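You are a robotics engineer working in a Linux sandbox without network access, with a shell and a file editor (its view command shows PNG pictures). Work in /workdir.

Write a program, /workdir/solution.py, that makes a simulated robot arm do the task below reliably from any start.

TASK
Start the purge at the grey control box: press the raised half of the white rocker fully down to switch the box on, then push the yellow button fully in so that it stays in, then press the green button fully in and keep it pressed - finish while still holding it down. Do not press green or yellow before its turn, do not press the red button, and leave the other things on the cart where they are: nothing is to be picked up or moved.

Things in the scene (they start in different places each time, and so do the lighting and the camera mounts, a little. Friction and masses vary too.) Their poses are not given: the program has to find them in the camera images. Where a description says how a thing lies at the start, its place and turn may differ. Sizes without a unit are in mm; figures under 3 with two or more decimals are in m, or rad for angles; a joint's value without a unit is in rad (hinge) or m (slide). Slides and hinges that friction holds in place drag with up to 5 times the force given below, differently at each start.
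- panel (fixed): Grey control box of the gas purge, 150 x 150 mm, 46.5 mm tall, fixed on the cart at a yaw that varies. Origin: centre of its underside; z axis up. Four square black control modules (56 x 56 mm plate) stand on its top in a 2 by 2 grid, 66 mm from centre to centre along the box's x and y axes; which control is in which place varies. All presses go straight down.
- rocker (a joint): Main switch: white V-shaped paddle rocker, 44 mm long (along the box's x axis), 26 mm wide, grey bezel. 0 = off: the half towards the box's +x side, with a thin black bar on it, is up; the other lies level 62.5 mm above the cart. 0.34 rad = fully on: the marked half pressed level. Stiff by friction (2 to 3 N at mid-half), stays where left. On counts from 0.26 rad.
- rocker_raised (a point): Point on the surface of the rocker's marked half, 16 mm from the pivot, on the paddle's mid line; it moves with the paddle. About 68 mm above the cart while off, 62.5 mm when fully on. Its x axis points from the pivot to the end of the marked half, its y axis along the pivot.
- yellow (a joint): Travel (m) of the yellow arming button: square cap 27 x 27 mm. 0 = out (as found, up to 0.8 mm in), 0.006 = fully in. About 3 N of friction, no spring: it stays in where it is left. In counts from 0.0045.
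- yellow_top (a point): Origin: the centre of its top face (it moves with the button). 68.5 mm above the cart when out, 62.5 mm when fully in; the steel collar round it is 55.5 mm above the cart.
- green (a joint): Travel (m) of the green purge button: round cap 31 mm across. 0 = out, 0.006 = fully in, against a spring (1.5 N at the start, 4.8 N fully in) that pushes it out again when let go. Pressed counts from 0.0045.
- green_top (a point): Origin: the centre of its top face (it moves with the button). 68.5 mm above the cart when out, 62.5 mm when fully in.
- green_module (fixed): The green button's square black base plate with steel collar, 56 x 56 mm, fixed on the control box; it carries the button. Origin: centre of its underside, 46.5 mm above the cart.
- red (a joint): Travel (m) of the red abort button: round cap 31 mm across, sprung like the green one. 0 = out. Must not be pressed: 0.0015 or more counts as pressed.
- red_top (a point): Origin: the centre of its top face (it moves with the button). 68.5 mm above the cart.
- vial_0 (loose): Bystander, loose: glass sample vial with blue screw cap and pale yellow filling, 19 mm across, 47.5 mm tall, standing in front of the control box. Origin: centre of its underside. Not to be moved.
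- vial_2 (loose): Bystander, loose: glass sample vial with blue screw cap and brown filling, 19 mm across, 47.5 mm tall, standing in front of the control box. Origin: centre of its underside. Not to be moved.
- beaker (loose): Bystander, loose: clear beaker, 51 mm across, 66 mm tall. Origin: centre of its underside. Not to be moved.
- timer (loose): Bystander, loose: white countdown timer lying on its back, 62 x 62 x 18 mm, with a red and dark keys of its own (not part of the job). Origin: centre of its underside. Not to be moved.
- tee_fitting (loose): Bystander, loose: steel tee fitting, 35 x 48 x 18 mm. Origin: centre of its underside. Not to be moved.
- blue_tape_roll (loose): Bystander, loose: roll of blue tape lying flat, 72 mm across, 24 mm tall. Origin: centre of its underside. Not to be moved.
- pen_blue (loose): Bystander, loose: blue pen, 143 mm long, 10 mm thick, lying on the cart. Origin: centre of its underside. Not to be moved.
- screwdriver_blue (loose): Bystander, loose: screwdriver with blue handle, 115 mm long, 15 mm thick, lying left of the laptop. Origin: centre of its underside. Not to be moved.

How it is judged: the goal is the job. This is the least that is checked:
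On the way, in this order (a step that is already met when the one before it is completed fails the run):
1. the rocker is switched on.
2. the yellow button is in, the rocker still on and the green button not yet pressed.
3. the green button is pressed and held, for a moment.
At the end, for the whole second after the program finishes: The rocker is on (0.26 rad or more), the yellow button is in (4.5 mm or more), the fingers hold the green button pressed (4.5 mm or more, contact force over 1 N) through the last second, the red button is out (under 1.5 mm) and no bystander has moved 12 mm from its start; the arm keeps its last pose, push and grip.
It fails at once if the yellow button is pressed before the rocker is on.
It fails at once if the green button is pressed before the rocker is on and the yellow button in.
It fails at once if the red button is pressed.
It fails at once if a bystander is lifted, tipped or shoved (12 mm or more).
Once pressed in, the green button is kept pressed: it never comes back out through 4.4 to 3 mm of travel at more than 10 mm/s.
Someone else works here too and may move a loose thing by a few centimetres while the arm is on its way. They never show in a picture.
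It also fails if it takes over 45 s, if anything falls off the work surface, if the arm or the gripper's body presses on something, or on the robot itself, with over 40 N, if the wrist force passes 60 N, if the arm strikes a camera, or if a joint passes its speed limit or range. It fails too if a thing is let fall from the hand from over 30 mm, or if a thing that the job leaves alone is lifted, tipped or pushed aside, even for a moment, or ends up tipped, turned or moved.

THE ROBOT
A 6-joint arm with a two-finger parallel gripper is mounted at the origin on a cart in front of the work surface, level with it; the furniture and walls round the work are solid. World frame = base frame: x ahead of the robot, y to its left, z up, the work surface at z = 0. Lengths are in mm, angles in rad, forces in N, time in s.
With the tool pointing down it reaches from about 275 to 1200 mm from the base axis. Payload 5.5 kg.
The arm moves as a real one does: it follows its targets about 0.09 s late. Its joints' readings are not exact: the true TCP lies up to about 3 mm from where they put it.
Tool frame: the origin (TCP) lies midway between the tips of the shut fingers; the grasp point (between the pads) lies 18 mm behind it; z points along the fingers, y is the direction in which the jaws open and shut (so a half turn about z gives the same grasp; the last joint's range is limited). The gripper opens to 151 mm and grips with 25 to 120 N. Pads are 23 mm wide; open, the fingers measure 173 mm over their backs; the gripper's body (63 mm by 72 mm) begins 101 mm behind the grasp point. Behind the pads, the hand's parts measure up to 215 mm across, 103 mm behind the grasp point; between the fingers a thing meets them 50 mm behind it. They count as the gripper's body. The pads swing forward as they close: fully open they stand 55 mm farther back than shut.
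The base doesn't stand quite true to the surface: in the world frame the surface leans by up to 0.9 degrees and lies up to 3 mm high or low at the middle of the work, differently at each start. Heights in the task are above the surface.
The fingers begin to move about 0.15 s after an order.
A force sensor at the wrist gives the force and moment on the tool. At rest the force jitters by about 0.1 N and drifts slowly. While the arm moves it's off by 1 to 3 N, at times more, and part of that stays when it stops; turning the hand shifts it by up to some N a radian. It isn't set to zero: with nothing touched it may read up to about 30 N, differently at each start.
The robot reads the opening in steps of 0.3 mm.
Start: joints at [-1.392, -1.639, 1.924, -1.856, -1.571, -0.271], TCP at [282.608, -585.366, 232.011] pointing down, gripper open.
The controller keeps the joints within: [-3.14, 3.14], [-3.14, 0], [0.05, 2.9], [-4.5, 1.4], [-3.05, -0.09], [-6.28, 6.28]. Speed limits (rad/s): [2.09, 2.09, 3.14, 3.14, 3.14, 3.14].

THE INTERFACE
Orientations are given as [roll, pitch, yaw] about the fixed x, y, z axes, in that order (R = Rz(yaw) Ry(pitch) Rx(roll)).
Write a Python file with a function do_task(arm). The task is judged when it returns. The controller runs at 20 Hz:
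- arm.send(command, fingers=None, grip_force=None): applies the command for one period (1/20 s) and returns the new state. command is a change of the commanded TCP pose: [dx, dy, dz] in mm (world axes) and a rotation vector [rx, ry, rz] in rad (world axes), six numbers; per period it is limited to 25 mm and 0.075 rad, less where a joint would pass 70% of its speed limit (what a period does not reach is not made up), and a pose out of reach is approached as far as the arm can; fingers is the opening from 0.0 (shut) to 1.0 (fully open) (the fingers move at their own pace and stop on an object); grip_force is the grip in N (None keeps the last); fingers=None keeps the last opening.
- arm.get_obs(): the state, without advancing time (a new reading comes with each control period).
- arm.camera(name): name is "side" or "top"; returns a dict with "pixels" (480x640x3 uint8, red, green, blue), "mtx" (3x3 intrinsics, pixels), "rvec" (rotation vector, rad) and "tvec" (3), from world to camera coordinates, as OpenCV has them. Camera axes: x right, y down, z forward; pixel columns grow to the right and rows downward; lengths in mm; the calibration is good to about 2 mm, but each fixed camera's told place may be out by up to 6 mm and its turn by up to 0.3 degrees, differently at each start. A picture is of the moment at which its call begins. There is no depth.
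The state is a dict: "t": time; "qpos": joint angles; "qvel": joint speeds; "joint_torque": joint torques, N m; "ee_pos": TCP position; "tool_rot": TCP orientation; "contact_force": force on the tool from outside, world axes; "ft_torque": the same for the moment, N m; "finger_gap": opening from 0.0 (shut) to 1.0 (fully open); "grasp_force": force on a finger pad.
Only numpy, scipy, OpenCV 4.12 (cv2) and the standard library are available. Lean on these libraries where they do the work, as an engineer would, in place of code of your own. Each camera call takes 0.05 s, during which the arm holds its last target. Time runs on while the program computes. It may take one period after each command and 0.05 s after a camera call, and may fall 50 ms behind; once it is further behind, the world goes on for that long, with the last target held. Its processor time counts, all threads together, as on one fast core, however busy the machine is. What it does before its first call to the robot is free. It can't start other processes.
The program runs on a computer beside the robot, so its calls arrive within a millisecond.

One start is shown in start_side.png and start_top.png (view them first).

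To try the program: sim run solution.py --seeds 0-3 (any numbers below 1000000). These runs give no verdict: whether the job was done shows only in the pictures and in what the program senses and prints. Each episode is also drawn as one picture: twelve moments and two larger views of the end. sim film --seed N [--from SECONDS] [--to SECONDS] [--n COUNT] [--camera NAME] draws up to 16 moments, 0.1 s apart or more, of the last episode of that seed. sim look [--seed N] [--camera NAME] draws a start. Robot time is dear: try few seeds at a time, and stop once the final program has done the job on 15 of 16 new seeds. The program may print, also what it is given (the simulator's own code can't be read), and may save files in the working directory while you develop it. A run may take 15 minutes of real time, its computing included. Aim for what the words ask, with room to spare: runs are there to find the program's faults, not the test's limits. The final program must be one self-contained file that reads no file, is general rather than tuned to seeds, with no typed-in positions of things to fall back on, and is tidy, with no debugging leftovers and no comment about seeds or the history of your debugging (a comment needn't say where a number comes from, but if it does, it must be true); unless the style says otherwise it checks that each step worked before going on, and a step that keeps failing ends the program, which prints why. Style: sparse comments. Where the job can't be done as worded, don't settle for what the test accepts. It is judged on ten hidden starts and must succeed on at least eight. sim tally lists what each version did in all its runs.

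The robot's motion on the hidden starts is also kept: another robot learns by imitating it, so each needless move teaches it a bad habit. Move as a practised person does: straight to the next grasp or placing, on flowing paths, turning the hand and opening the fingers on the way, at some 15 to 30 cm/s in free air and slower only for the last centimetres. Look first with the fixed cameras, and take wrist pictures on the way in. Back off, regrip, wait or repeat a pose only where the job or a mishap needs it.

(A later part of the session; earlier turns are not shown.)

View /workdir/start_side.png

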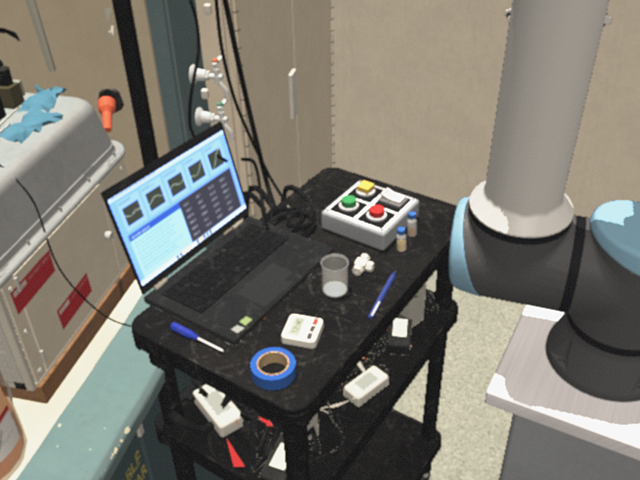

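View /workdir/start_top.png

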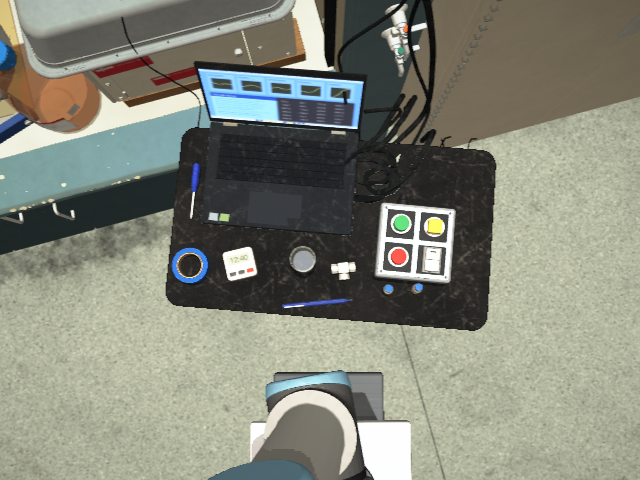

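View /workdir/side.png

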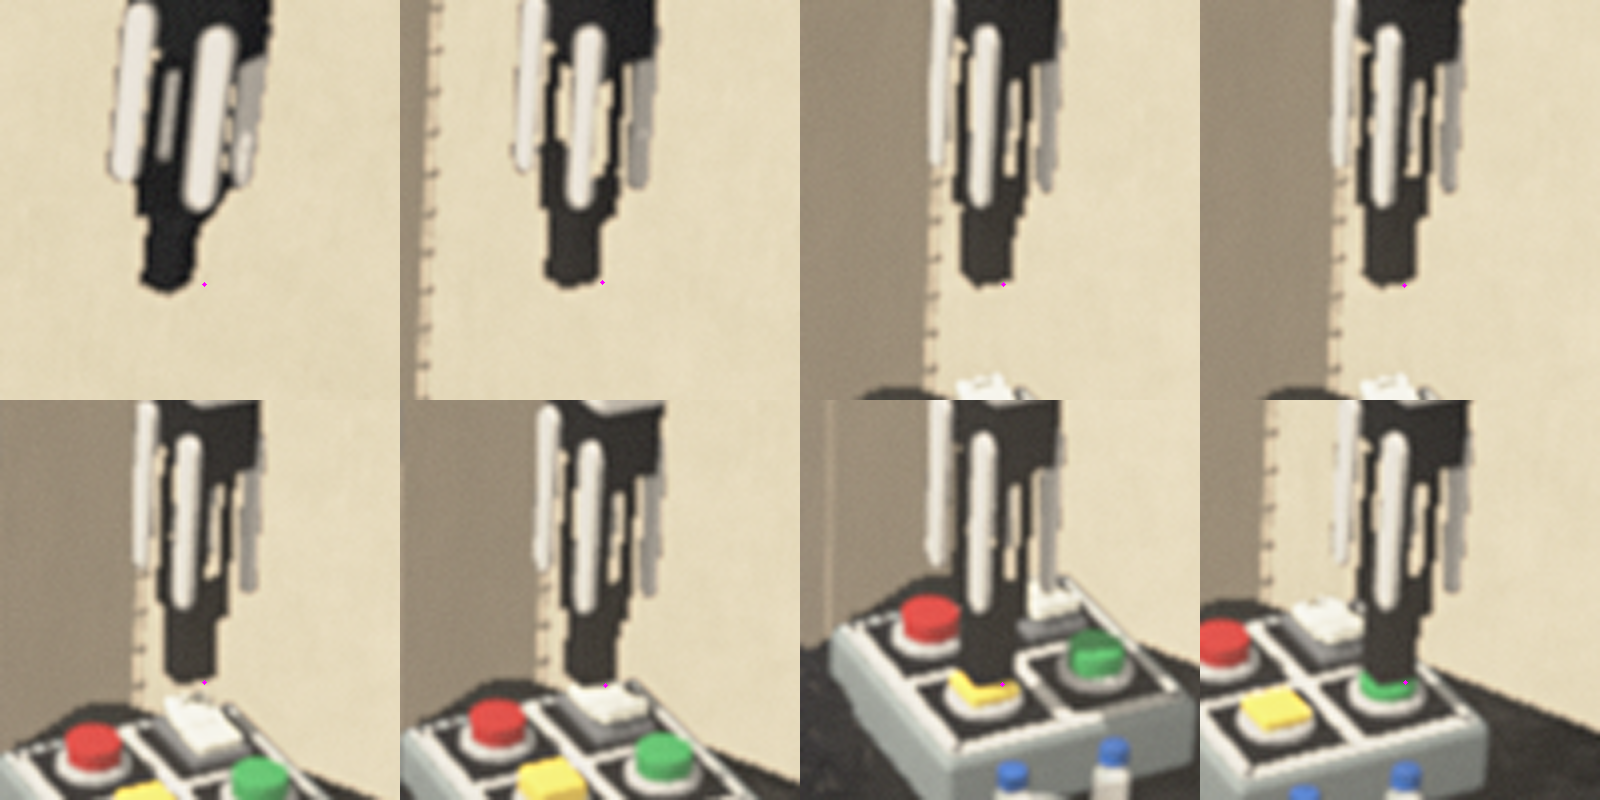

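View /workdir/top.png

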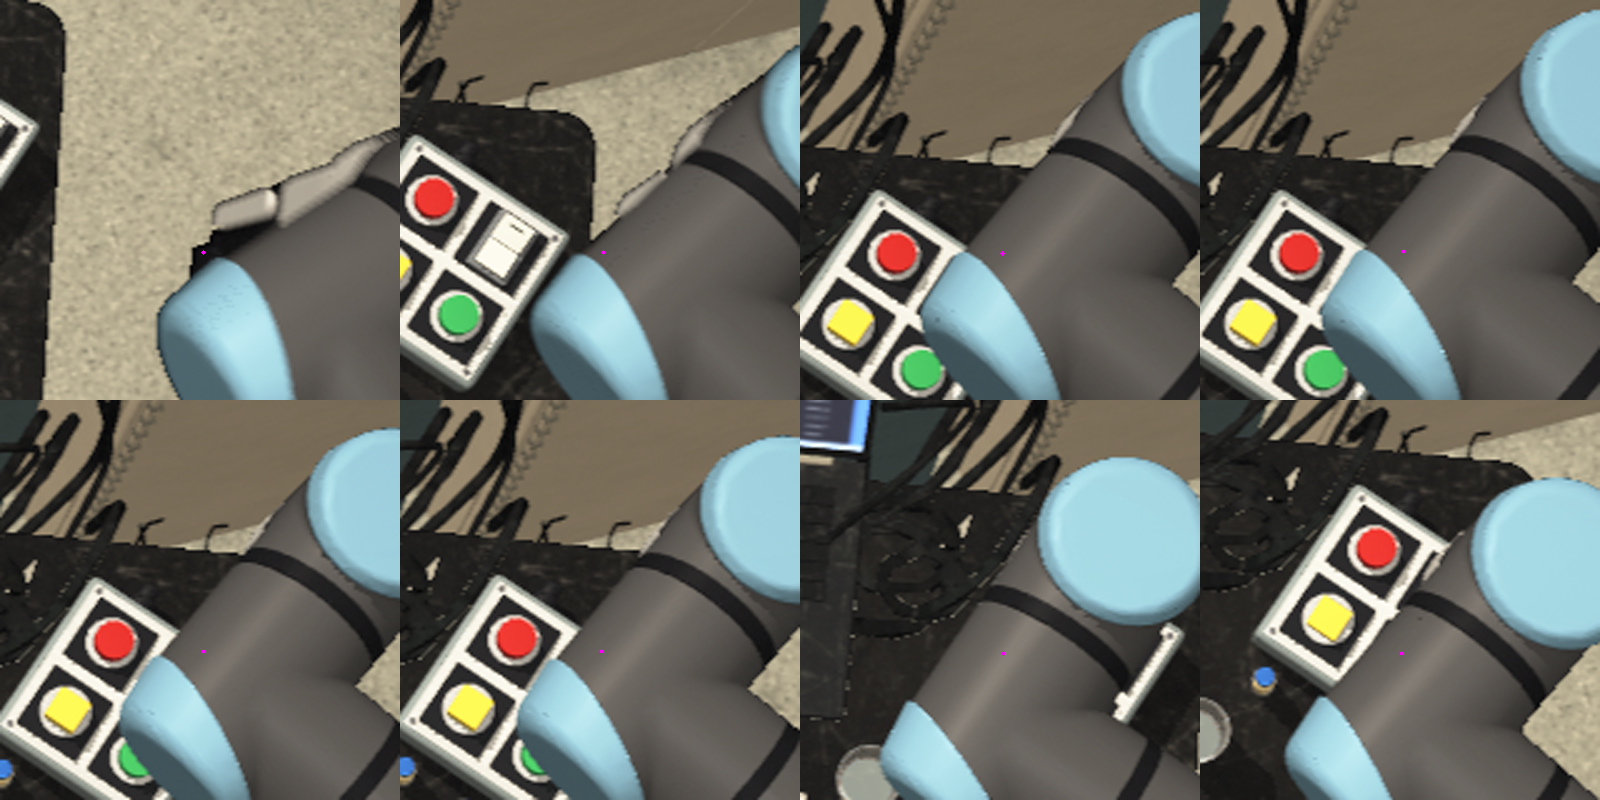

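```bash
cd /workdir; cat > solution.py <<'E'
"""Start the purge: rocker on, yellow in, green held, all pressed with the shut fingertips."""
import itertools
from dataclasses import dataclass

import cv2
import numpy as np
from scipy.interpolate import BPoly
from scipy.spatial.transform import Rotation

DT = 0.05
UP = np.array([0.0, 0.0, 1.0])

PITCH = 66.0
CAP_MID_Z = 62.0
PADDLE_Z = 65.0
PRESSED_Z = 62.5
ROCKER_REACH = 17.0
TIP_SIZE = (23.0, 15.0, 40.0)
# hue, hue tolerance, least saturation
COLOURS = {"red": (0, 10, 80), "yellow": (28, 8, 80), "green": (66, 14, 55)}

# standard errors, mm
CAMERA_ERROR = 5.0
SIGHTED_ERROR = 1.5
HEIGHT_ERROR = 2.5

SPEED = 260.0
ACCELERATION = 500.0
BRAKING_RATE = 5.0
RUN_IN = 10.0
ATTEMPTS = 2


@dataclass
class Stroke:
    name: str
    slack: float  # mm by which the end stop may lie off its expected height
    creep: float  # mm/s within that slack
    force: float  # N that only the end stop resists

    def speed(self, height):
        return self.creep + BRAKING_RATE * max(height - self.slack, 0.0)


ROCKER = Stroke("rocker", slack=9.0, creep=9.0, force=13.0)
YELLOW = Stroke("yellow", slack=2.5, creep=6.0, force=20.0)
GREEN = Stroke("green", slack=2.5, creep=6.0, force=9.0)


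class Failure(Exception):
    pass


def project(cam, points):
    points = np.asarray(points, float).reshape(-1, 3)
    return cv2.projectPoints(points, cam["rvec"], cam["tvec"], cam["mtx"], None)[0].reshape(-1, 2)


def sight_line(cam, pixel):
    to_world = cv2.Rodrigues(cam["rvec"])[0].T
    ray = to_world @ np.linalg.solve(cam["mtx"], [*pixel, 1.0])
    return -to_world @ np.ravel(cam["tvec"]), ray / np.linalg.norm(ray)


def grey(cam):
    return cv2.cvtColor(cam["pixels"], cv2.COLOR_RGB2GRAY)


def cap_candidates(cam, hsv, colour):
    hue, tolerance, saturation = COLOURS[colour]
    mask = abs((hsv[..., 0] - hue + 90) % 180 - 90) <= tolerance
    mask &= (hsv[..., 1] > saturation) & (hsv[..., 2] > 60)
    _, _, stats, centres = cv2.connectedComponentsWithStats(mask.astype(np.uint8))
    found = []
    for area, pixel in zip(stats[1:, cv2.CC_STAT_AREA], centres[1:]):
        if area < 40:
            continue
        eye, ray = sight_line(cam, pixel)
        distance = (CAP_MID_Z - eye[2]) / ray[2]
        if distance > 0 and 350 < area * (distance / cam["mtx"][0, 0]) ** 2 < 1400:
            found.append(eye + distance * ray)
    return found


def find_caps(cam):
    """Centres of a red, a yellow and a green cap on three corners of the grid, or None."""
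    hsv = cv2.cvtColor(cam["pixels"], cv2.COLOR_RGB2HSV).astype(np.int16)
    best, best_error = None, 8.0
    for trio in itertools.product(*(cap_candidates(cam, hsv, colour) for colour in COLOURS)):
        sides = sorted(np.linalg.norm(a - b) for a, b in itertools.combinations(trio, 2))
        error = np.abs(sides - PITCH * np.sqrt([1, 1, 2])).max()
        if error < best_error:
            best, best_error = np.array(trio), error
    return best


def find_rocker(cam, caps):
    """The rocker's pivot and the unit vector towards its marked half, or None."""
    corner = np.argmin([np.linalg.norm(caps - cap, axis=1).sum() for cap in caps])
    edges = np.delete(caps, corner, axis=0) - caps[corner]
    pivot = caps[corner] + edges.sum(axis=0)
    grid_yaw = np.angle(((edges[:, 0] + 1j * edges[:, 1]) ** 4).sum()) / 4
    image = grey(cam)

    def profile(axis, along, across):
        s, t = np.meshgrid(along, across, indexing="ij")
        points = pivot + s[..., None] * axis + t[..., None] * np.cross(UP, axis)
        points[..., 2] = PADDLE_Z
        pixels = project(cam, points).reshape(*s.shape, 2).astype(np.float32)
        return cv2.remap(image, pixels, None, cv2.INTER_LINEAR).mean(axis=1)

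    def bar_contrast(axis):
        line = profile(axis, np.arange(8.0, 21.0), np.arange(-4.0, 5.0))
        return min(line[:4].max(), line[-3:].max()) - line[5:10].min()

    def brightness(axis):
        return profile(axis, np.r_[-24:-17, 18:25], np.arange(-8.0, 9.0)).mean()

    axes = [np.array([np.cos(a), np.sin(a), 0.0]) for a in (grid_yaw, grid_yaw + np.pi / 2)]
    axis = max(axes, key=brightness)
    lead = bar_contrast(axis) - bar_contrast(-axis)
    return (pivot, axis * np.sign(lead)) if abs(lead) > 8 else None


def tip_offset(cam, state):
    """Pixels from where the calibration puts the shut fingertips to where they show, or None."""
    zoom, search = 4, 12
    half_size, inset = np.array([12, 8]), np.array([0, 2])
    width, thickness, length = TIP_SIZE
    block = itertools.product((-width / 2, width / 2), (-thickness / 2, thickness / 2), (0, -length))
    corners = state["ee_pos"] + Rotation.from_euler("xyz", state["tool_rot"]).apply(list(block))
    centre = np.round(project(cam, state["ee_pos"])[0]).astype(int) - inset

    template = np.full(zoom * (2 * half_size[::-1] + 1), 255, np.uint8)
    outline = (project(cam, corners) - centre + half_size + 0.5) * zoom - 0.5
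    cv2.fillConvexPoly(template, cv2.convexHull(np.round(outline).astype(np.int32)), 0)
    template = cv2.GaussianBlur(template, (0, 0), 0.7 * zoom)

    size = 2 * (half_size + search) + 1
    window = cv2.getRectSubPix(grey(cam), size.tolist(), centre.astype(float).tolist())
    window = cv2.resize(window, None, fx=zoom, fy=zoom, interpolation=cv2.INTER_CUBIC)
    _, score, _, place = cv2.minMaxLoc(cv2.matchTemplate(window, template, cv2.TM_CCOEFF_NORMED))
    return np.array(place) / zoom - search if score > 0.8 else None


class Box:
    """Where the controls are: layout from the top camera, place from both cameras."""

    def __init__(self, top, side):
        caps = find_caps(top)
        if caps is None:
            raise Failure("the three buttons do not show in the top picture")
        rocker = find_rocker(top, caps)
        if rocker is None:
            raise Failure("the rocker's marked half cannot be told from the other")
        pivot, self.axis = rocker
        centre = caps.mean(axis=0)
        spots = dict(zip(COLOURS, caps), rocker=pivot + ROCKER_REACH * self.axis)
        self.layout = {name: spot - centre for name, spot in spots.items()}
        self.side = side
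        self.lines = {"top": (*sight_line(top, project(top, centre)[0]), CAMERA_ERROR)}
        self.height = (CAP_MID_Z, HEIGHT_ERROR)
        side_caps = find_caps(side)
        self.side_pixel = None
        if side_caps is not None and np.linalg.norm(side_caps - caps, axis=1).max() < 45:
            self.side_pixel = project(side, side_caps.mean(axis=0))[0]
            self.lines["side"] = (*sight_line(side, self.side_pixel), CAMERA_ERROR)

    def shows_tip_at(self, points):
        """Which points the side camera sees against a light backdrop."""
        light = cv2.blur((grey(self.side) > 75).astype(np.float32), (41, 41))
        pixels = project(self.side, points).astype(np.float32)
        return cv2.remap(light, pixels[None], None, cv2.INTER_NEAREST)[0] > 0.97

    def sight_tip(self, cam, state):
        offset = tip_offset(cam, state)
        if offset is not None and self.side_pixel is not None:
            self.lines["side"] = (*sight_line(self.side, self.side_pixel - offset), SIGHTED_ERROR)
        return offset is not None

    def feel_height(self, pressed_z):
        self.height = (pressed_z - PRESSED_Z + CAP_MID_Z, 0.5)

    def pressed_point(self, name):
        z, z_error = self.height
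        rows, values = [UP[None] / z_error], [[z / z_error]]
        for eye, ray, error in self.lines.values():
            across = (np.eye(3) - np.outer(ray, ray)) / error
            rows.append(across)
            values.append(across @ eye)
        centre = np.linalg.lstsq(np.vstack(rows), np.concatenate(values), rcond=None)[0]
        return np.r_[(centre + self.layout[name])[:2], z + PRESSED_Z - CAP_MID_Z]


def smoothstep(x):
    x = np.clip(x, 0.0, 1.0)
    return x * x * (3 - 2 * x)


def glide_path(controls, end_speed):
    """One waypoint per period along a Bezier curve, from rest to end_speed."""
    points = BPoly(np.array(controls)[:, None], [0, 1])(np.linspace(0, 1, 200))
    steps = np.linalg.norm(np.diff(points, axis=0), axis=1)
    middle = np.cumsum(steps) - steps / 2
    speeds = np.sqrt(np.minimum(2 * ACCELERATION * middle,
                                end_speed**2 + 2 * ACCELERATION * (steps.sum() - middle)))
    times = np.r_[0, np.cumsum(steps / np.minimum(speeds, SPEED))]
    ticks = np.linspace(0, times[-1], int(np.ceil(times[-1] / DT)) + 1)[1:]
    return np.column_stack([np.interp(ticks, times, column) for column in points.T])


class Hand:
    def __init__(self, arm):
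        self.arm = arm
        self.state = arm.get_obs()
        self.target = np.array(self.state["ee_pos"], float)
        self.trace = []

    def step(self, point, turn=0.0):
        self.state = self.arm.send([*(point - self.target), 0.0, 0.0, turn], fingers=0.0)
        self.target = np.array(point)
        self.trace.append((self.state["ee_pos"][2], self.state["contact_force"][2]))

    def recent_force(self, count):
        return np.median([force for _, force in self.trace[-count:]])

    def approach(self, box):
        """Swing in over the rocker, shutting and turning the hand and sighting its tips on the way."""
        height = ROCKER.slack + RUN_IN
        aim = box.pressed_point("rocker")
        above = aim + height * UP
        path = glide_path([self.target, above + 110 * UP, above + 70 * UP, above], ROCKER.speed(height))
        # The tips are thinnest in the jaws' direction, so that goes along the paddle.
        turn = (np.arctan2(box.axis[1], box.axis[0]) - self.state["tool_rot"][2]) % np.pi - np.pi / 2
        turns = turn * np.diff(smoothstep(np.linspace(0, 1.3, len(path) + 1)))
        clear = np.flatnonzero(box.shows_tip_at(path[:-6]))
        looks = set(clear[-1] - np.array([0, 2, 4])) if len(clear) else set()
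        for i in range(len(path)):
            self.step(path[i], turns[i])
            if i in looks and self.state["finger_gap"] < 0.01:
                if box.sight_tip(self.arm.camera("side"), self.state):
                    looks = set()
                    blend = smoothstep(np.linspace(0, 1.2, len(path) - i))
                    path[i:] += blend[:, None] * (box.pressed_point("rocker") - aim)

    def hop(self, aim, stroke):
        height = stroke.slack + RUN_IN
        controls = [self.target, self.target + 38 * UP, aim + (height + 26) * UP, aim + height * UP]
        for point in glide_path(controls, stroke.speed(height)):
            self.step(point)

    def press(self, aim, stroke):
        """Go straight down to the end stop; returns why the stroke was not a full one, or None."""
        self.free_force = self.recent_force(9)
        self.trace = self.trace[-3:]
        while self.recent_force(1) - self.free_force < stroke.force:
            height = self.target[2] - aim[2]
            if height < -stroke.slack - 3:
                return "no end stop was met"
            self.step(self.target - stroke.speed(height) * DT * UP)
        heights, forces = np.array(self.trace).T
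        if heights[-1] - aim[2] > stroke.slack + 1:
            return "it stopped too high"
        heights -= heights[-1]
        moving, free = (heights > 1) & (heights < 5), heights > 8
        if not moving.any() or not free.any() or np.median(forces[moving]) - np.median(forces[free]) < 0.4:
            return "it did not give way under the fingers"
        return None

    def operate(self, box, stroke, in_place=False):
        for attempt in range(ATTEMPTS):
            aim = box.pressed_point(stroke.name)
            if attempt or not in_place:
                self.hop(aim, stroke)
            fault = self.press(aim, stroke)
            if fault is None:
                return
        for point in glide_path([self.target, self.target + 30 * UP], 0.0):
            self.step(point)
        raise Failure(f"the {stroke.name} press failed: {fault}")

    def hold(self):
        for _ in range(8):
            self.step(self.target)
        if self.recent_force(4) - self.free_force < 6.0:
            raise Failure("the green button is not held against its end stop")


def survey(arm):
    for attempt in range(3):
        try:
            return Box(arm.camera("top"), arm.camera("side"))
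        except Failure:
            if attempt == 2:
                raise


def do_task(arm):
    try:
        box = survey(arm)
        hand = Hand(arm)
        hand.approach(box)
        hand.operate(box, ROCKER, in_place=True)
        box.feel_height(hand.state["ee_pos"][2])
        hand.operate(box, YELLOW)
        box.feel_height(hand.state["ee_pos"][2])
        hand.operate(box, GREEN)
        hand.hold()
        print("Purge started: rocker on, yellow in, green held.")
    except Failure as failure:
        print(f"Stopped: {failure}.")
E
cat > t3.py <<'E'
import solution as S, pickle,glob,numpy as np,time,cv2
np.set_printoptions(precision=1,suppress=True,linewidth=200)
for f in sorted(glob.glob('data/*.pkl')):
    d=pickle.load(open(f,'rb')); t=time.process_time()
    b=S.Box(d['top'],d['side']); t=time.process_time()-t
    A,B=S.find_caps(d['top']),S.find_caps(d['side'])
    aim=b.pressed_point('rocker'); ab=aim+19*S.UP
    p=S.glide_path([d['obs']['ee_pos'],ab+110*S.UP,ab+70*S.UP,ab],59)
    c=b.shows_tip_at(p)
    print(f,round(t,3),np.degrees(np.arctan2(b.axis[1],b.axis[0])).round(),aim,(B-A).std(0)[:2],''.join('.#'[int(x)] for x in c),p[np.flatnonzero(c)[-1]])
log,pics,P,r,yaw=pickle.load(open('exp1.pkl','rb'))
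mm=cv2.minMaxLoc
def spy(x):
    r=mm(x); print('%.3f'%r[1],end=' '); return r
cv2.minMaxLoc=spy
for w,th in((23,11),(23,13),(23,15),(23,17),(23,20),(23,22),(21,15)):
    S.TIP_SIZE=(w,th,40); print(w,th,end=': ')
    for o,_,c in pics[3:8]: print(S.tip_offset(c,o),end=' | ')
    print()
E
python3 t3.py
```

```text
data/g11670.pkl 0.024 -15.0 [ 550.8 -172.8   62.5] [0.3 0.3] #########################################......... [ 536.6 -194.6  149.2]
data/g52560.pkl 0.021 -15.0 [ 581.2 -131.    62.5] [0.4 0.8] ###########################################........... [ 554.  -172.3  160.5]
data/g53598.pkl 0.019 -34.0 [ 596.2 -264.1   62.5] [0.5 0.6] ############################################### [ 596.2 -264.1   81.5]
data/g62973.pkl 0.019 20.0 [ 519.1 -136.    62.5] [0.8 1.8] ########################################........... [ 496.2 -179.6  161.9]
data/g63570.pkl 0.018 1.0 [ 644.4 -155.1   62.5] [0.5 0.9] #################################################...... [ 641.2 -158.8  121. ]
data/g6604.pkl 0.018 12.0 [ 500.1 -174.7   62.5] [0.4 0.8] #########################################....... [ 496.2 -182.2  131.1]
data/g7458.pkl 0.018 -4.0 [ 559.6 -172.1   62.5] [0.4 1.6] ##############################################..... [ 558.6 -173.5  111.1]
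data/g80056.pkl 0.018 -3.0 [ 476.7 -235.8   62.5] [0.4 1.1] #########################################... [ 476.6 -235.9   95.6]
data/g90062.pkl 0.018 -9.0 [ 500.2 -169.2   62.5] [0.9 0.8] ##########################################....... [ 496.5 -176.3  130.2]
data/g97064.pkl 0.019 -4.0 [ 547.2 -232.    62.5] [0.3 0.4] #########################################...... [ 545.1 -234.9  120.2]
data/s0.pkl 0.019 6.0 [ 518.5 -234.    62.5] [0.3 0.7] #######################################...... [ 516.4 -237.1  121.1]
data/s1.pkl 0.018 5.0 [ 515.3 -156.6   62.5] [0.2 1.2] ##########################################........ [ 507.8 -170.5  140.2]
23 11: 0.929 [-9.2  0. ] | 0.968 [-7.8 -0.8] | 0.971 [-4.5 -1.5] | 0.984 [-3.8 -1.8] | 0.972 [-3.8 -1.8] | 
23 13: 0.959 [-9.5 -0.2] | 0.983 [-7.8 -0.8] | 0.981 [-4.5 -1.8] | 0.990 [-3.8 -1.8] | 0.981 [-3.8 -2. ] | 
23 15: 0.983 [-9.2 -0.5] | 0.992 [-7.8 -1. ] | 0.987 [-4.5 -2. ] | 0.994 [-3.8 -2. ] | 0.986 [-3.8 -2. ] | 
23 17: 0.994 [-9.5 -0.5] | 0.992 [-7.8 -1. ] | 0.988 [-4.5 -2.2] | 0.993 [-3.8 -2.2] | 0.986 [-3.8 -2.2] | 
23 20: 0.982 [-9.5 -0.8] | 0.980 [-7.8 -1.2] | 0.979 [-4.5 -2.2] | 0.976 [-4.  -2.5] | 0.981 [-3.8 -2.5] | 
23 22: 0.964 [-9.5 -1. ] | 0.966 [-8.  -1.5] | 0.968 [-4.5 -2.5] | 0.974 [-4.  -2.5] | 0.971 [-4.  -2.8] | 
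21 15: 0.975 [-9.5 -0.2] | 0.981 [-7.8 -1. ] | 0.983 [-4.5 -1.8] | 0.987 [-3.8 -2. ] | 0.975 [-3.8 -2. ] |
```

```bash
cd /workdir; sed -i 's/TIP_SIZE = (23.0, 15.0, 40.0)/TIP_SIZE = (23.0, 16.0, 40.0)/; s/path\[:-6\]/path[:-11]/' solution.py
cat > wrap.txt <<'E'

_do=do_task
def do_task(arm):
    import pickle
    log=[];pics=[];ev=[]
    class A:
        def get_obs(s): return arm.get_obs()
        def send(s,c,**k):
            o=arm.send(c,**k); log.append((np.array(c),o)); return o
        def camera(s,n):
            o=arm.get_obs(); c=arm.camera(n); pics.append((n,o,c)); return c
    global tip_offset
    t0=tip_offset
    def t1(c,s):
        r=t0(c,s); print('tip',round(s['t'],2),s['ee_pos'].round(),r); return r
    tip_offset=t1
    p0=Hand.press
    def p1(s,aim,st):
        if DEEP and st is ROCKER:
            for _ in range(5): s.step(s.target)
        r=p0(s,aim,st); h,f=np.array(s.trace).T; z=h[-1]; h=h-z
        print(st.name,round(s.state['t'],2),'aim',aim.round(1),'stop %.1f'%z,'drag %.1f'%(np.median(f[(h>1)&(h<5)])-np.median(f[h>8])),'nfree',(h>8).sum(),'bias %.1f'%(s.free_force-np.median(f[h>8])),r)
        ev.append((st.name,aim,s.trace)); return r
    Hand.press=p1
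    _do(A())
    o=arm.get_obs(); c=arm.camera('side'); pics.append(('end',o,c))
    print('hold',(o['contact_force']-log[0][1]['contact_force']).round(1))
    k=int(pics[0][2]['pixels'].sum())%100000; print('id',k)
    if STATIC:
        p=o['ee_pos']; q=[x for x in pics if x[0]=='side'][-1][1]['ee_pos']; cur=p
        for w in glide_path([p,p+60*UP,q+10*UP,q],0): arm.send([*(w-cur),0,0,0]); cur=w
        for _ in range(6): o=arm.send([0]*6)
        print('static',t0(arm.camera('side'),o))
    pickle.dump((log,pics,ev),open(f'runs/r{k}.pkl','wb'))
DEEP=False
E
mkdir -p runs; (cat solution.py wrap.txt; echo STATIC=True) > dbg.py; sim run dbg.py --seeds 2,9,11 || sim run dbg.py --seeds 9-11
```

```text
seed 2: ran (11.25 s)
  peaks (forces smoothed over 0.04 s; joint_speed as a share of its limit): {'wrist_N': 23.88, 'joint_speed': 0.3}
  printed:
    tip 2.05 [ 516. -230.  182.] [-4.   2.5]
    rocker 4.45 aim [ 576.7 -134.1   62.5] stop 61.4 drag 4.1 nfree 15 bias -0.9 None
    yellow 6.35 aim [ 606.4 -210.9   61.4] stop 61.0 drag 6.3 nfree 6 bias 0.3 None
    green 7.9 aim [ 624.6 -147.7   61. ] stop 61.7 drag 3.2 nfree 6 bias 0.4 None
    Purge started: rocker on, yellow in, green held.
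    hold [-7.8  5.  17.6]
    id 52560
    static [-4.25  2.25]
seed 9: ran (10.55 s)
  peaks (forces smoothed over 0.04 s; joint_speed as a share of its limit): {'wrist_N': 28.39, 'joint_speed': 0.27}
  printed:
    tip 1.8 [ 448. -270.  185.] [-3.25  5.5 ]
    rocker 3.95 aim [ 497.2 -175.9   62.5] stop 63.6 drag 2.6 nfree 10 bias 0.2 None
    yellow 5.55 aim [ 469.7 -237.7   63.6] stop 64.4 drag 8.3 nfree 6 bias 0.9 None
    green 7.3 aim [ 534.6 -247.    64.4] stop 64.0 drag 3.8 nfree 6 bias 1.1 None
    Purge started: rocker on, yellow in, green held.
    hold [-9.   6.3 20.8]
    id 90062
    static [-3.5  5.5]
seed 11: ran (11.0 s)
  peaks (forces smoothed over 0.04 s; joint_speed as a share of its limit): {'wrist_N': 26.74, 'joint_speed': 0.4}
  printed:
    tip 1.7 [ 516. -346.  186.] [-4.  -2.5]
    rocker 4.0 aim [ 595.1 -262.8   62.5] stop 62.6 drag 6.5 nfree 12 bias -0.0 None
    yellow 6.0 aim [ 561.5 -162.    62.6] stop 61.9 drag 12.1 nfree 6 bias 0.8 None
    green 7.65 aim [ 525.8 -217.3   61.9] stop 62.0 drag 3.6 nfree 6 bias 0.4 None
    Purge started: rocker on, yellow in, green held.
    hold [-6.6  6.5 16.6]
    id 53598
    static [-4.   -2.25]
seed 2 drawn, picture: /workdir/pics/film_16_2.png
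seed 9 drawn, picture: /workdir/pics/film_16_9.png
seed 11 drawn, picture: /workdir/pics/film_16_11.png
3 run
```

```bash
cd /workdir; cat > a2.py <<'E'
import solution as S, pickle,glob,numpy as np,cv2,sys
np.set_printoptions(precision=1,suppress=True,linewidth=220)
T=[]
for f in sorted(glob.glob('runs/*.pkl')):
    log,pics,ev=pickle.load(open(f,'rb'))
    n,o,c=pics[-1]; u,v=S.project(c,o['ee_pos'])[0].astype(int)
    T.append(cv2.resize(c['pixels'][v-35:v+40,u-50:u+50],None,fx=4,fy=4,interpolation=cv2.INTER_CUBIC))
    if len(sys.argv)>1:
      for n,a,t in ev:
        t=np.array(t); print(n,'\n',t[:,0]-t[-1,0],'\n',t[:,1]-t[0,1])
if len(sys.argv)>1:
  for c,o in log: print(round(o['t'],2),o['ee_pos'],(np.linalg.norm(c[:3])*20).round(),round(c[5],3),round(o['finger_gap'],2))
while len(T)%4: T.append(T[0]*0)
cv2.imwrite('z.png',np.vstack([np.hstack(T[i:i+4]) for i in range(0,len(T),4)])[...,::-1])
E
python3 a2.py v; sim film --seed 9 --from 0 --to 7.6 --n 16
```

View /workdir/z.png

```text
rocker 
 [ 20.8  14.1   8.6   4.3   0.8  -1.8  -3.8  -5.3  -6.5  -7.3  -8.   -8.5  -8.9  -9.4  -9.9 -10.3 -10.7 -11.1 -11.4 -11.8 -12.3 -12.7 -13.1 -13.5 -13.9 -14.3 -14.7 -15.1 -15.6 -16.  -16.4 -16.9 -17.3 -17.8 -18.1 -18.1
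 -17.9 -17.  -14.9 -11.7  -7.5  -3.    1.4   5.4   8.4  10.5  11.4  11.    9.4   6.9   3.6   0. ] 
 [ 0.  -0.2  1.1  0.9  1.9  2.   2.1  1.5  2.2  2.2  2.2  2.2  2.5  2.2  2.2  2.4  2.3  5.9  5.6  6.   6.2  6.4  6.5  6.3  6.4  6.2  5.9  6.   6.2  6.2  5.9  5.9  5.8  6.  18.5 22.3  5.3  1.3  1.5  2.3  1.8  1.6  1.5
  2.4  1.8  0.3  2.4  1.3  2.2  1.2  2.6  1.1]
yellow 
 [  7.    3.7   0.1  -3.4  -6.5  -9.1 -11.  -12.5 -13.4 -14.1 -14.7 -15.2 -15.5 -15.9 -16.2 -16.5 -16.7 -17.  -17.4 -17.6 -18.  -18.2 -18.4 -18.5 -18.4 -18.2 -17.  -14.6 -10.9  -6.3  -1.3   3.5   7.5  10.1  10.9  10.
   7.5   4.    0. ] 
 [ 0.   1.4 -0.2  0.2  0.4  0.3  0.4  3.8  6.6  6.   6.6  6.5  6.6  6.6  6.7  6.5  6.4  6.9  6.5  6.5  6.4  6.4 16.  22.5 20.8  0.7 -0.3 -0.6 -0.5 -1.2 -0.2  1.2  1.6  2.9  3.1  2.2  1.6  1.2  1.2]
green 
 [25.4 21.9 17.8 14.1 10.9  8.3  6.4  5.   3.9  3.2  2.5  2.1  1.7  1.4  1.1  0.8  0.6  0.3  0.1 -0.  -0.  -0.  -0.   0.   0.  -0.   0. ] 
 [ 0.  -0.4 -0.4 -0.4 -1.  -1.  -0.6  1.   1.6  2.2  2.6  3.   3.3  3.3  3.2  3.2  3.9  4.6 11.6 16.2 17.  17.  17.  16.7 16.9 16.8 16.8]
rocker 
 [ 19.7  13.    7.5   3.1  -0.3  -3.   -5.   -6.5  -7.6  -8.5  -9.1  -9.6 -10.1 -10.5 -10.9 -11.2 -11.5 -11.9 -12.3 -12.7 -13.1 -13.5 -13.9 -14.3 -14.8 -15.2 -15.6 -16.  -16.5 -16.9 -17.3 -17.8 -18.1 -18.  -17.8 -17.
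 -14.7 -11.3  -7.2  -2.8   1.3   5.    7.9  10.   11.2  11.3  10.5   8.9   6.5   3.5   0. ] 
 [ 0.   0.2  0.5  0.6  0.5  0.2  0.8  0.2  0.6  0.7  0.9  1.1  0.8  0.9  5.3  6.3  6.4  6.3  6.4  6.6  6.6  7.1  7.3  7.6  7.1  7.3  7.1  6.6  6.4  7.   6.5  7.8 20.7 23.2  3.6 -1.3 -1.7 -1.1 -2.   0.2  1.   1.2  1.1
  1.1  1.5  1.   0.1  0.1  1.4  1.1  0.3]
yellow 
 [  6.8   3.8   0.3  -3.1  -6.2  -8.7 -10.7 -12.1 -12.9 -13.7 -14.2 -14.7 -15.  -15.4 -15.6 -16.  -16.3 -16.6 -16.9 -17.2 -17.5 -17.8 -18.1 -18.4 -18.5 -18.4 -18.2 -17.1 -14.6 -10.9  -6.4  -1.3   3.4   7.5  10.   10.9
   9.9   7.5   4.    0. ] 
 [ 0.  -0.3 -1.1 -1.7 -1.3 -1.3 -0.8 -0.6 10.8 10.8 10.9 10.9 11.2 11.1 10.8 10.9 11.  10.7 11.  11.2 11.  11.1 11.2 14.7 23.4 22.3 -0.6 -1.4 -1.7 -2.4 -2.1 -1.9 -1.  -0.6 -0.7  0.3  0.1 -0.2 -1.7 -0.1]
green 
 [26.  22.5 18.5 14.7 11.5  9.   7.1  5.6  4.6  3.8  3.2  2.8  2.4  2.1  1.8  1.6  1.2  0.9  0.6  0.4  0.1  0.1 -0.  -0.   0.   0.   0.   0.   0. ] 
 [ 0.  -1.6  0.  -2.1 -1.1 -0.5 -1.   0.9  1.6  2.1  2.5  2.7  3.1  3.   2.8  3.2  3.6  3.7  3.8  4.   9.8 14.9 16.2 16.1 15.8 15.8 15.7 16.1 15.8]
rocker 
 [ 18.   11.4   6.1   1.7  -1.7  -4.3  -6.3  -7.9  -9.1  -9.9 -10.5 -11.1 -11.4 -11.8 -12.2 -12.6 -13.  -13.4 -13.9 -14.3 -14.7 -15.2 -15.6 -16.1 -16.5 -17.  -17.4 -17.9 -18.3 -18.5 -18.5 -18.2 -17.2 -14.8 -11.1  -6.4
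  -1.5   3.3   7.3   9.9  10.8   9.9   7.5   4.    0. ] 
 [ 0.  -0.6 -1.  -0.1 -0.   0.3  0.3  0.2  0.2  0.2 -0.2  0.3  2.4  2.4  2.6  2.7  3.   3.   2.7  2.7  2.9  2.5  3.   2.7  2.8  2.4  2.4  2.5  9.9 21.3 24.6  4.6 -1.5 -0.7 -0.6 -0.5  0.6  0.7  0.8  0.7  1.5  2.   0.7
  0.4 -0. ]
yellow 
 [  6.8   3.2  -0.7  -4.5  -7.6 -10.2 -12.1 -13.4 -14.5 -15.3 -15.9 -16.3 -16.7 -17.  -17.3 -17.6 -17.9 -18.2 -18.4 -18.5 -18.4 -18.2 -17.  -14.5 -10.9  -6.4  -1.4   3.4   7.5  10.1  11.   10.1   7.6   4.    0. ] 
 [ 0.  -0.3 -0.7 -1.3 -1.1 -1.4 -0.8  7.7  7.1  7.2  7.4  7.6  7.8  7.7  7.3  7.4  7.5  7.5 17.2 25.  23.8  0.8 -1.9 -1.3 -1.9 -2.3 -0.6  0.4  0.5  0.2 -0.2 -0.  -1.3 -0.5 -0.7]
green 
 [26.7 23.1 19.  15.2 12.1  9.5  7.5  6.1  5.1  4.3  3.7  3.2  2.9  2.6  2.3  2.   1.7  1.4  1.1  0.8  0.5  0.2  0.1  0.  -0.   0.   0.  -0.   0.   0.   0. ] 
 [ 0.   0.8  0.6 -0.  -0.3  0.2  0.7  2.   2.3  3.   3.3  3.1  3.8  4.   4.5  4.4  4.7  4.9  4.8  4.8  5.1  9.5 16.  20.7 21.6 21.8 21.3 21.3 21.4 21.5 21.2]
0.15 [ 282.8 -585.1  232. ] 58.0 -0.001 1.0
0.2 [ 283.5 -583.8  231.9] 58.0 -0.004 1.0
0.25 [ 284.7 -581.5  231.6] 83.0 -0.006 1.0
0.3 [ 286.3 -578.3  231.3] 107.0 -0.008 0.97
0.35 [ 288.5 -574.3  230.9] 133.0 -0.01 0.93
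0.4 [ 291.2 -569.   230.4] 158.0 -0.012 0.89
0.45 [ 294.5 -562.6  229.7] 182.0 -0.014 0.84
0.5 [ 298.4 -555.3  229. ] 205.0 -0.015 0.79
0.55 [ 302.8 -546.9  228.1] 230.0 -0.017 0.73
0.6 [ 307.8 -537.4  227.1] 252.0 -0.018 0.66
0.65 [ 313.3 -527.   226. ] 255.0 -0.019 0.59
0.7 [ 319.  -516.   224.9] 255.0 -0.02 0.53
0.75 [ 324.9 -504.8  223.6] 255.0 -0.021 0.48
0.8 [ 330.8 -493.5  222.3] 255.0 -0.022 0.43
0.85 [ 336.7 -482.3  221. ] 255.0 -0.023 0.37
0.9 [ 342.6 -471.   219.7] 255.0 -0.023 0.32
0.95 [ 348.5 -459.8  218.3] 255.0 -0.024 0.27
1.0 [ 354.3 -448.5  216.9] 255.0 -0.024 0.21
1.05 [ 360.2 -437.3  215.4] 255.0 -0.024 0.16
1.1 [ 366.1 -426.   213.9] 255.0 -0.024 0.11
1.15 [ 372.  -414.8  212.4] 255.0 -0.024 0.06
1.2 [ 377.8 -403.6  210.7] 255.0 -0.024 0.01
1.25 [ 383.7 -392.4  209.1] 255.0 -0.023 0.0
1.3 [ 389.6 -381.1  207.4] 255.0 -0.023 0.0
1.35 [ 395.5 -369.9  205.6] 255.0 -0.022 0.0
1.4 [ 401.3 -358.7  203.7] 255.0 -0.021 0.0
1.45 [ 407.2 -347.6  201.8] 255.0 -0.02 0.0
1.5 [ 413.  -336.4  199.7] 255.0 -0.019 0.0
1.55 [ 418.8 -325.2  197.5] 255.0 -0.018 0.0
1.6 [ 424.6 -314.1  195.3] 255.0 -0.016 0.0
1.65 [ 430.5 -303.   192.9] 255.0 -0.015 0.0
1.7 [ 436.3 -291.9  190.3] 255.0 -0.013 0.0
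1.75 [ 442.1 -280.9  187.6] 255.0 -0.011 0.0
1.8 [ 447.8 -269.9  184.7] 255.0 -0.01 0.0
1.9 [ 456.  -253.6  179.9] 253.0 -0.007 0.0
1.95 [ 460.1 -246.3  177.5] 248.0 -0.005 0.0
2.0 [ 465.1 -237.1  174.1] 245.0 -0.003 0.0
2.05 [ 470.3 -227.2  169.8] 243.0 -0.001 0.0
2.1 [ 475.4 -217.5  165. ] 241.0 -0.0 0.0
2.15 [ 480.4 -208.1  159.3] 241.0 -0.0 0.0
2.2 [ 485.1 -199.3  152.7] 242.0 -0.0 -0.0
2.25 [ 489.3 -191.5  144.7] 229.0 -0.0 0.0
2.3 [ 492.6 -185.2  135.7] 209.0 -0.0 0.0
2.35 [ 494.8 -180.8  126.2] 188.0 -0.0 -0.0
2.4 [ 496.  -178.1  116.7] 166.0 -0.0 -0.0
2.45 [ 496.7 -176.8  107.9] 142.0 -0.0 0.0
2.5 [ 496.9 -176.2  100.1] 118.0 -0.0 -0.0
2.55 [ 497.  -175.9   93.5] 94.0 -0.0 0.0
2.6 [ 497.1 -175.9   88.2] 70.0 -0.0 0.0
2.65 [ 497.  -175.8   83.8] 59.0 0.0 -0.0
2.7 [ 497.  -175.9   80.4] 44.0 0.0 0.0
2.75 [ 497.  -175.9   77.8] 33.0 0.0 0.0
2.8 [ 497.  -175.9   75.8] 25.0 0.0 0.0
2.85 [ 497.1 -175.9   74.2] 19.0 0.0 0.0
2.9 [ 497.1 -175.9   73.1] 14.0 0.0 -0.0
2.95 [ 497.1 -175.9   72.2] 11.0 0.0 -0.0
3.0 [ 497.1 -175.9   71.6] 9.0 0.0 0.0
3.05 [ 497.1 -175.9   71.1] 9.0 0.0 0.0
3.1 [ 497.2 -176.    70.7] 9.0 0.0 -0.0
3.15 [ 497.3 -176.    70.3] 9.0 0.0 0.0
3.2 [ 497.3 -176.    69.9] 9.0 0.0 0.0
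3.25 [ 497.4 -176.1   69.5] 9.0 0.0 0.0
3.3 [ 497.5 -176.1   69.1] 9.0 0.0 0.0
3.35 [ 497.5 -176.1   68.7] 9.0 0.0 0.0
3.4 [ 497.6 -176.1   68.2] 9.0 0.0 0.0
3.45 [ 497.6 -176.1   67.8] 9.0 0.0 0.0
3.5 [ 497.6 -176.1   67.4] 9.0 0.0 0.0
3.55 [ 497.6 -176.1   66.9] 9.0 0.0 0.0
3.6 [ 497.7 -176.2   66.5] 9.0 0.0 0.0
3.65 [ 497.6 -176.2   66. ] 9.0 0.0 0.0
3.7 [ 497.6 -176.2   65.6] 9.0 0.0 0.0
3.75 [ 497.6 -176.2   65.1] 9.0 0.0 0.0
3.8 [ 497.6 -176.2   64.7] 9.0 0.0 0.0
3.85 [ 497.6 -176.2   64.2] 9.0 0.0 0.0
3.9 [ 497.6 -176.2   63.8] 9.0 0.0 0.0
3.95 [ 497.7 -176.3   63.6] 9.0 0.0 0.0
4.0 [ 497.8 -176.3   63.6] 21.0 0.0 0.0
4.05 [ 497.6 -176.3   63.9] 45.0 0.0 0.0
4.1 [ 497.2 -176.2   64.9] 70.0 0.0 0.0
4.15 [ 496.8 -176.4   67.3] 94.0 0.0 0.0
4.2 [ 496.2 -177.4   71. ] 119.0 0.0 -0.0
4.25 [ 495.3 -179.6   75.7] 144.0 0.0 -0.0
4.3 [ 493.8 -183.2   80.6] 169.0 0.0 -0.0
4.35 [ 491.5 -188.7   85.5] 194.0 0.0 0.0
4.4 [ 488.5 -196.    89.4] 212.0 0.0 -0.0
4.45 [ 484.8 -204.5   92. ] 193.0 0.0 -0.0
4.5 [ 481.1 -213.3   92.9] 168.0 0.0 0.0
4.55 [ 477.5 -221.4   92. ] 143.0 0.0 0.0
4.6 [ 474.5 -228.    89.7] 118.0 0.0 0.0
4.65 [ 472.2 -232.8   86.1] 93.0 0.0 0.0
4.7 [ 470.8 -235.7   82.1] 68.0 0.0 0.0
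4.75 [ 470.  -237.    78.4] 56.0 0.0 -0.0
4.8 [ 469.7 -237.5   75.3] 42.0 0.0 0.0
4.85 [ 469.6 -237.6   72.7] 32.0 0.0 0.0
4.9 [ 469.5 -237.6   70.7] 24.0 0.0 0.0
4.95 [ 469.7 -237.7   69.4] 18.0 0.0 0.0
5.0 [ 469.6 -237.7   68.4] 13.0 0.0 0.0
5.05 [ 469.7 -237.7   67.6] 10.0 0.0 0.0
5.1 [ 469.7 -237.7   67. ] 7.0 0.0 0.0
5.15 [ 469.7 -237.8   66.5] 6.0 0.0 0.0
5.2 [ 469.7 -237.8   66.2] 6.0 0.0 0.0
5.25 [ 469.6 -237.7   65.8] 6.0 0.0 0.0
5.3 [ 469.7 -237.8   65.6] 6.0 0.0 0.0
5.35 [ 469.7 -237.8   65.3] 6.0 0.0 0.0
5.4 [ 469.7 -237.8   65. ] 6.0 0.0 0.0
5.45 [ 469.7 -237.8   64.7] 6.0 0.0 0.0
5.5 [ 469.7 -237.8   64.5] 6.0 0.0 0.0
5.55 [ 469.8 -237.9   64.4] 6.0 0.0 0.0
5.6 [ 469.8 -237.9   64.4] 21.0 0.0 0.0
5.65 [ 469.7 -237.7   64.7] 44.0 0.0 0.0
5.7 [ 469.7 -237.6   65.8] 68.0 0.0 0.0
5.75 [ 470.1 -237.6   68.3] 93.0 0.0 0.0
5.8 [ 471.1 -237.7   71.9] 117.0 0.0 0.0
5.85 [ 473.3 -238.    76.5] 141.0 0.0 0.0
5.9 [ 477.1 -238.6   81.5] 166.0 0.0 0.0
5.95 [ 482.8 -239.5   86.2] 190.0 0.0 0.0
6.0 [ 490.5 -240.8   90.3] 208.0 0.0 0.0
6.05 [ 499.6 -242.2   93. ] 190.0 0.0 0.0
6.1 [ 508.9 -243.6   93.9] 165.0 0.0 0.0
6.15 [ 517.4 -244.9   93. ] 141.0 0.0 0.0
6.2 [ 524.4 -245.9   90.5] 116.0 0.0 -0.0
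6.25 [ 529.5 -246.5   86.9] 92.0 0.0 -0.0
6.3 [ 532.5 -246.9   82.9] 67.0 0.0 -0.0
6.35 [ 533.8 -247.    79.1] 56.0 0.0 -0.0
6.4 [ 534.3 -247.    76. ] 42.0 0.0 0.0
6.45 [ 534.4 -246.9   73.3] 32.0 0.0 0.0
6.5 [ 534.4 -246.9   71.4] 24.0 0.0 0.0
6.55 [ 534.5 -246.9   69.9] 18.0 0.0 0.0
6.6 [ 534.5 -246.9   68.9] 13.0 0.0 0.0
6.65 [ 534.5 -247.    68.1] 10.0 0.0 0.0
6.7 [ 534.5 -246.9   67.5] 7.0 0.0 0.0
6.75 [ 534.5 -247.    67.1] 6.0 0.0 0.0
6.8 [ 534.5 -247.    66.7] 6.0 0.0 0.0
6.85 [ 534.5 -247.    66.4] 6.0 0.0 0.0
6.9 [ 534.5 -247.    66.1] 6.0 0.0 0.0
6.95 [ 534.5 -247.    65.8] 6.0 0.0 0.0
7.0 [ 534.5 -247.    65.5] 6.0 0.0 0.0
7.05 [ 534.5 -247.    65.3] 6.0 0.0 0.0
7.1 [ 534.5 -247.    65. ] 6.0 0.0 0.0
7.15 [ 534.5 -247.    64.6] 6.0 0.0 0.0
7.2 [ 534.5 -247.    64.3] 6.0 0.0 0.0
7.25 [ 534.5 -247.    64.1] 6.0 0.0 0.0
7.3 [ 534.6 -247.1   64. ] 6.0 0.0 0.0
7.35 [ 534.7 -247.1   63.9] 0.0 0.0 0.0
7.4 [ 534.7 -247.1   63.8] 0.0 0.0 0.0
7.45 [ 534.7 -247.1   63.9] 0.0 0.0 0.0
7.5 [ 534.7 -247.1   63.8] 0.0 0.0 0.0
7.55 [ 534.7 -247.1   63.8] 0.0 0.0 0.0
7.6 [ 534.7 -247.2   63.9] 0.0 0.0 0.0
7.65 [ 534.7 -247.1   63.9] 0.0 0.0 0.0
7.7 [ 534.7 -247.1   63.8] 0.0 0.0 0.0
picture: /workdir/pics/part_0_9.png
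```

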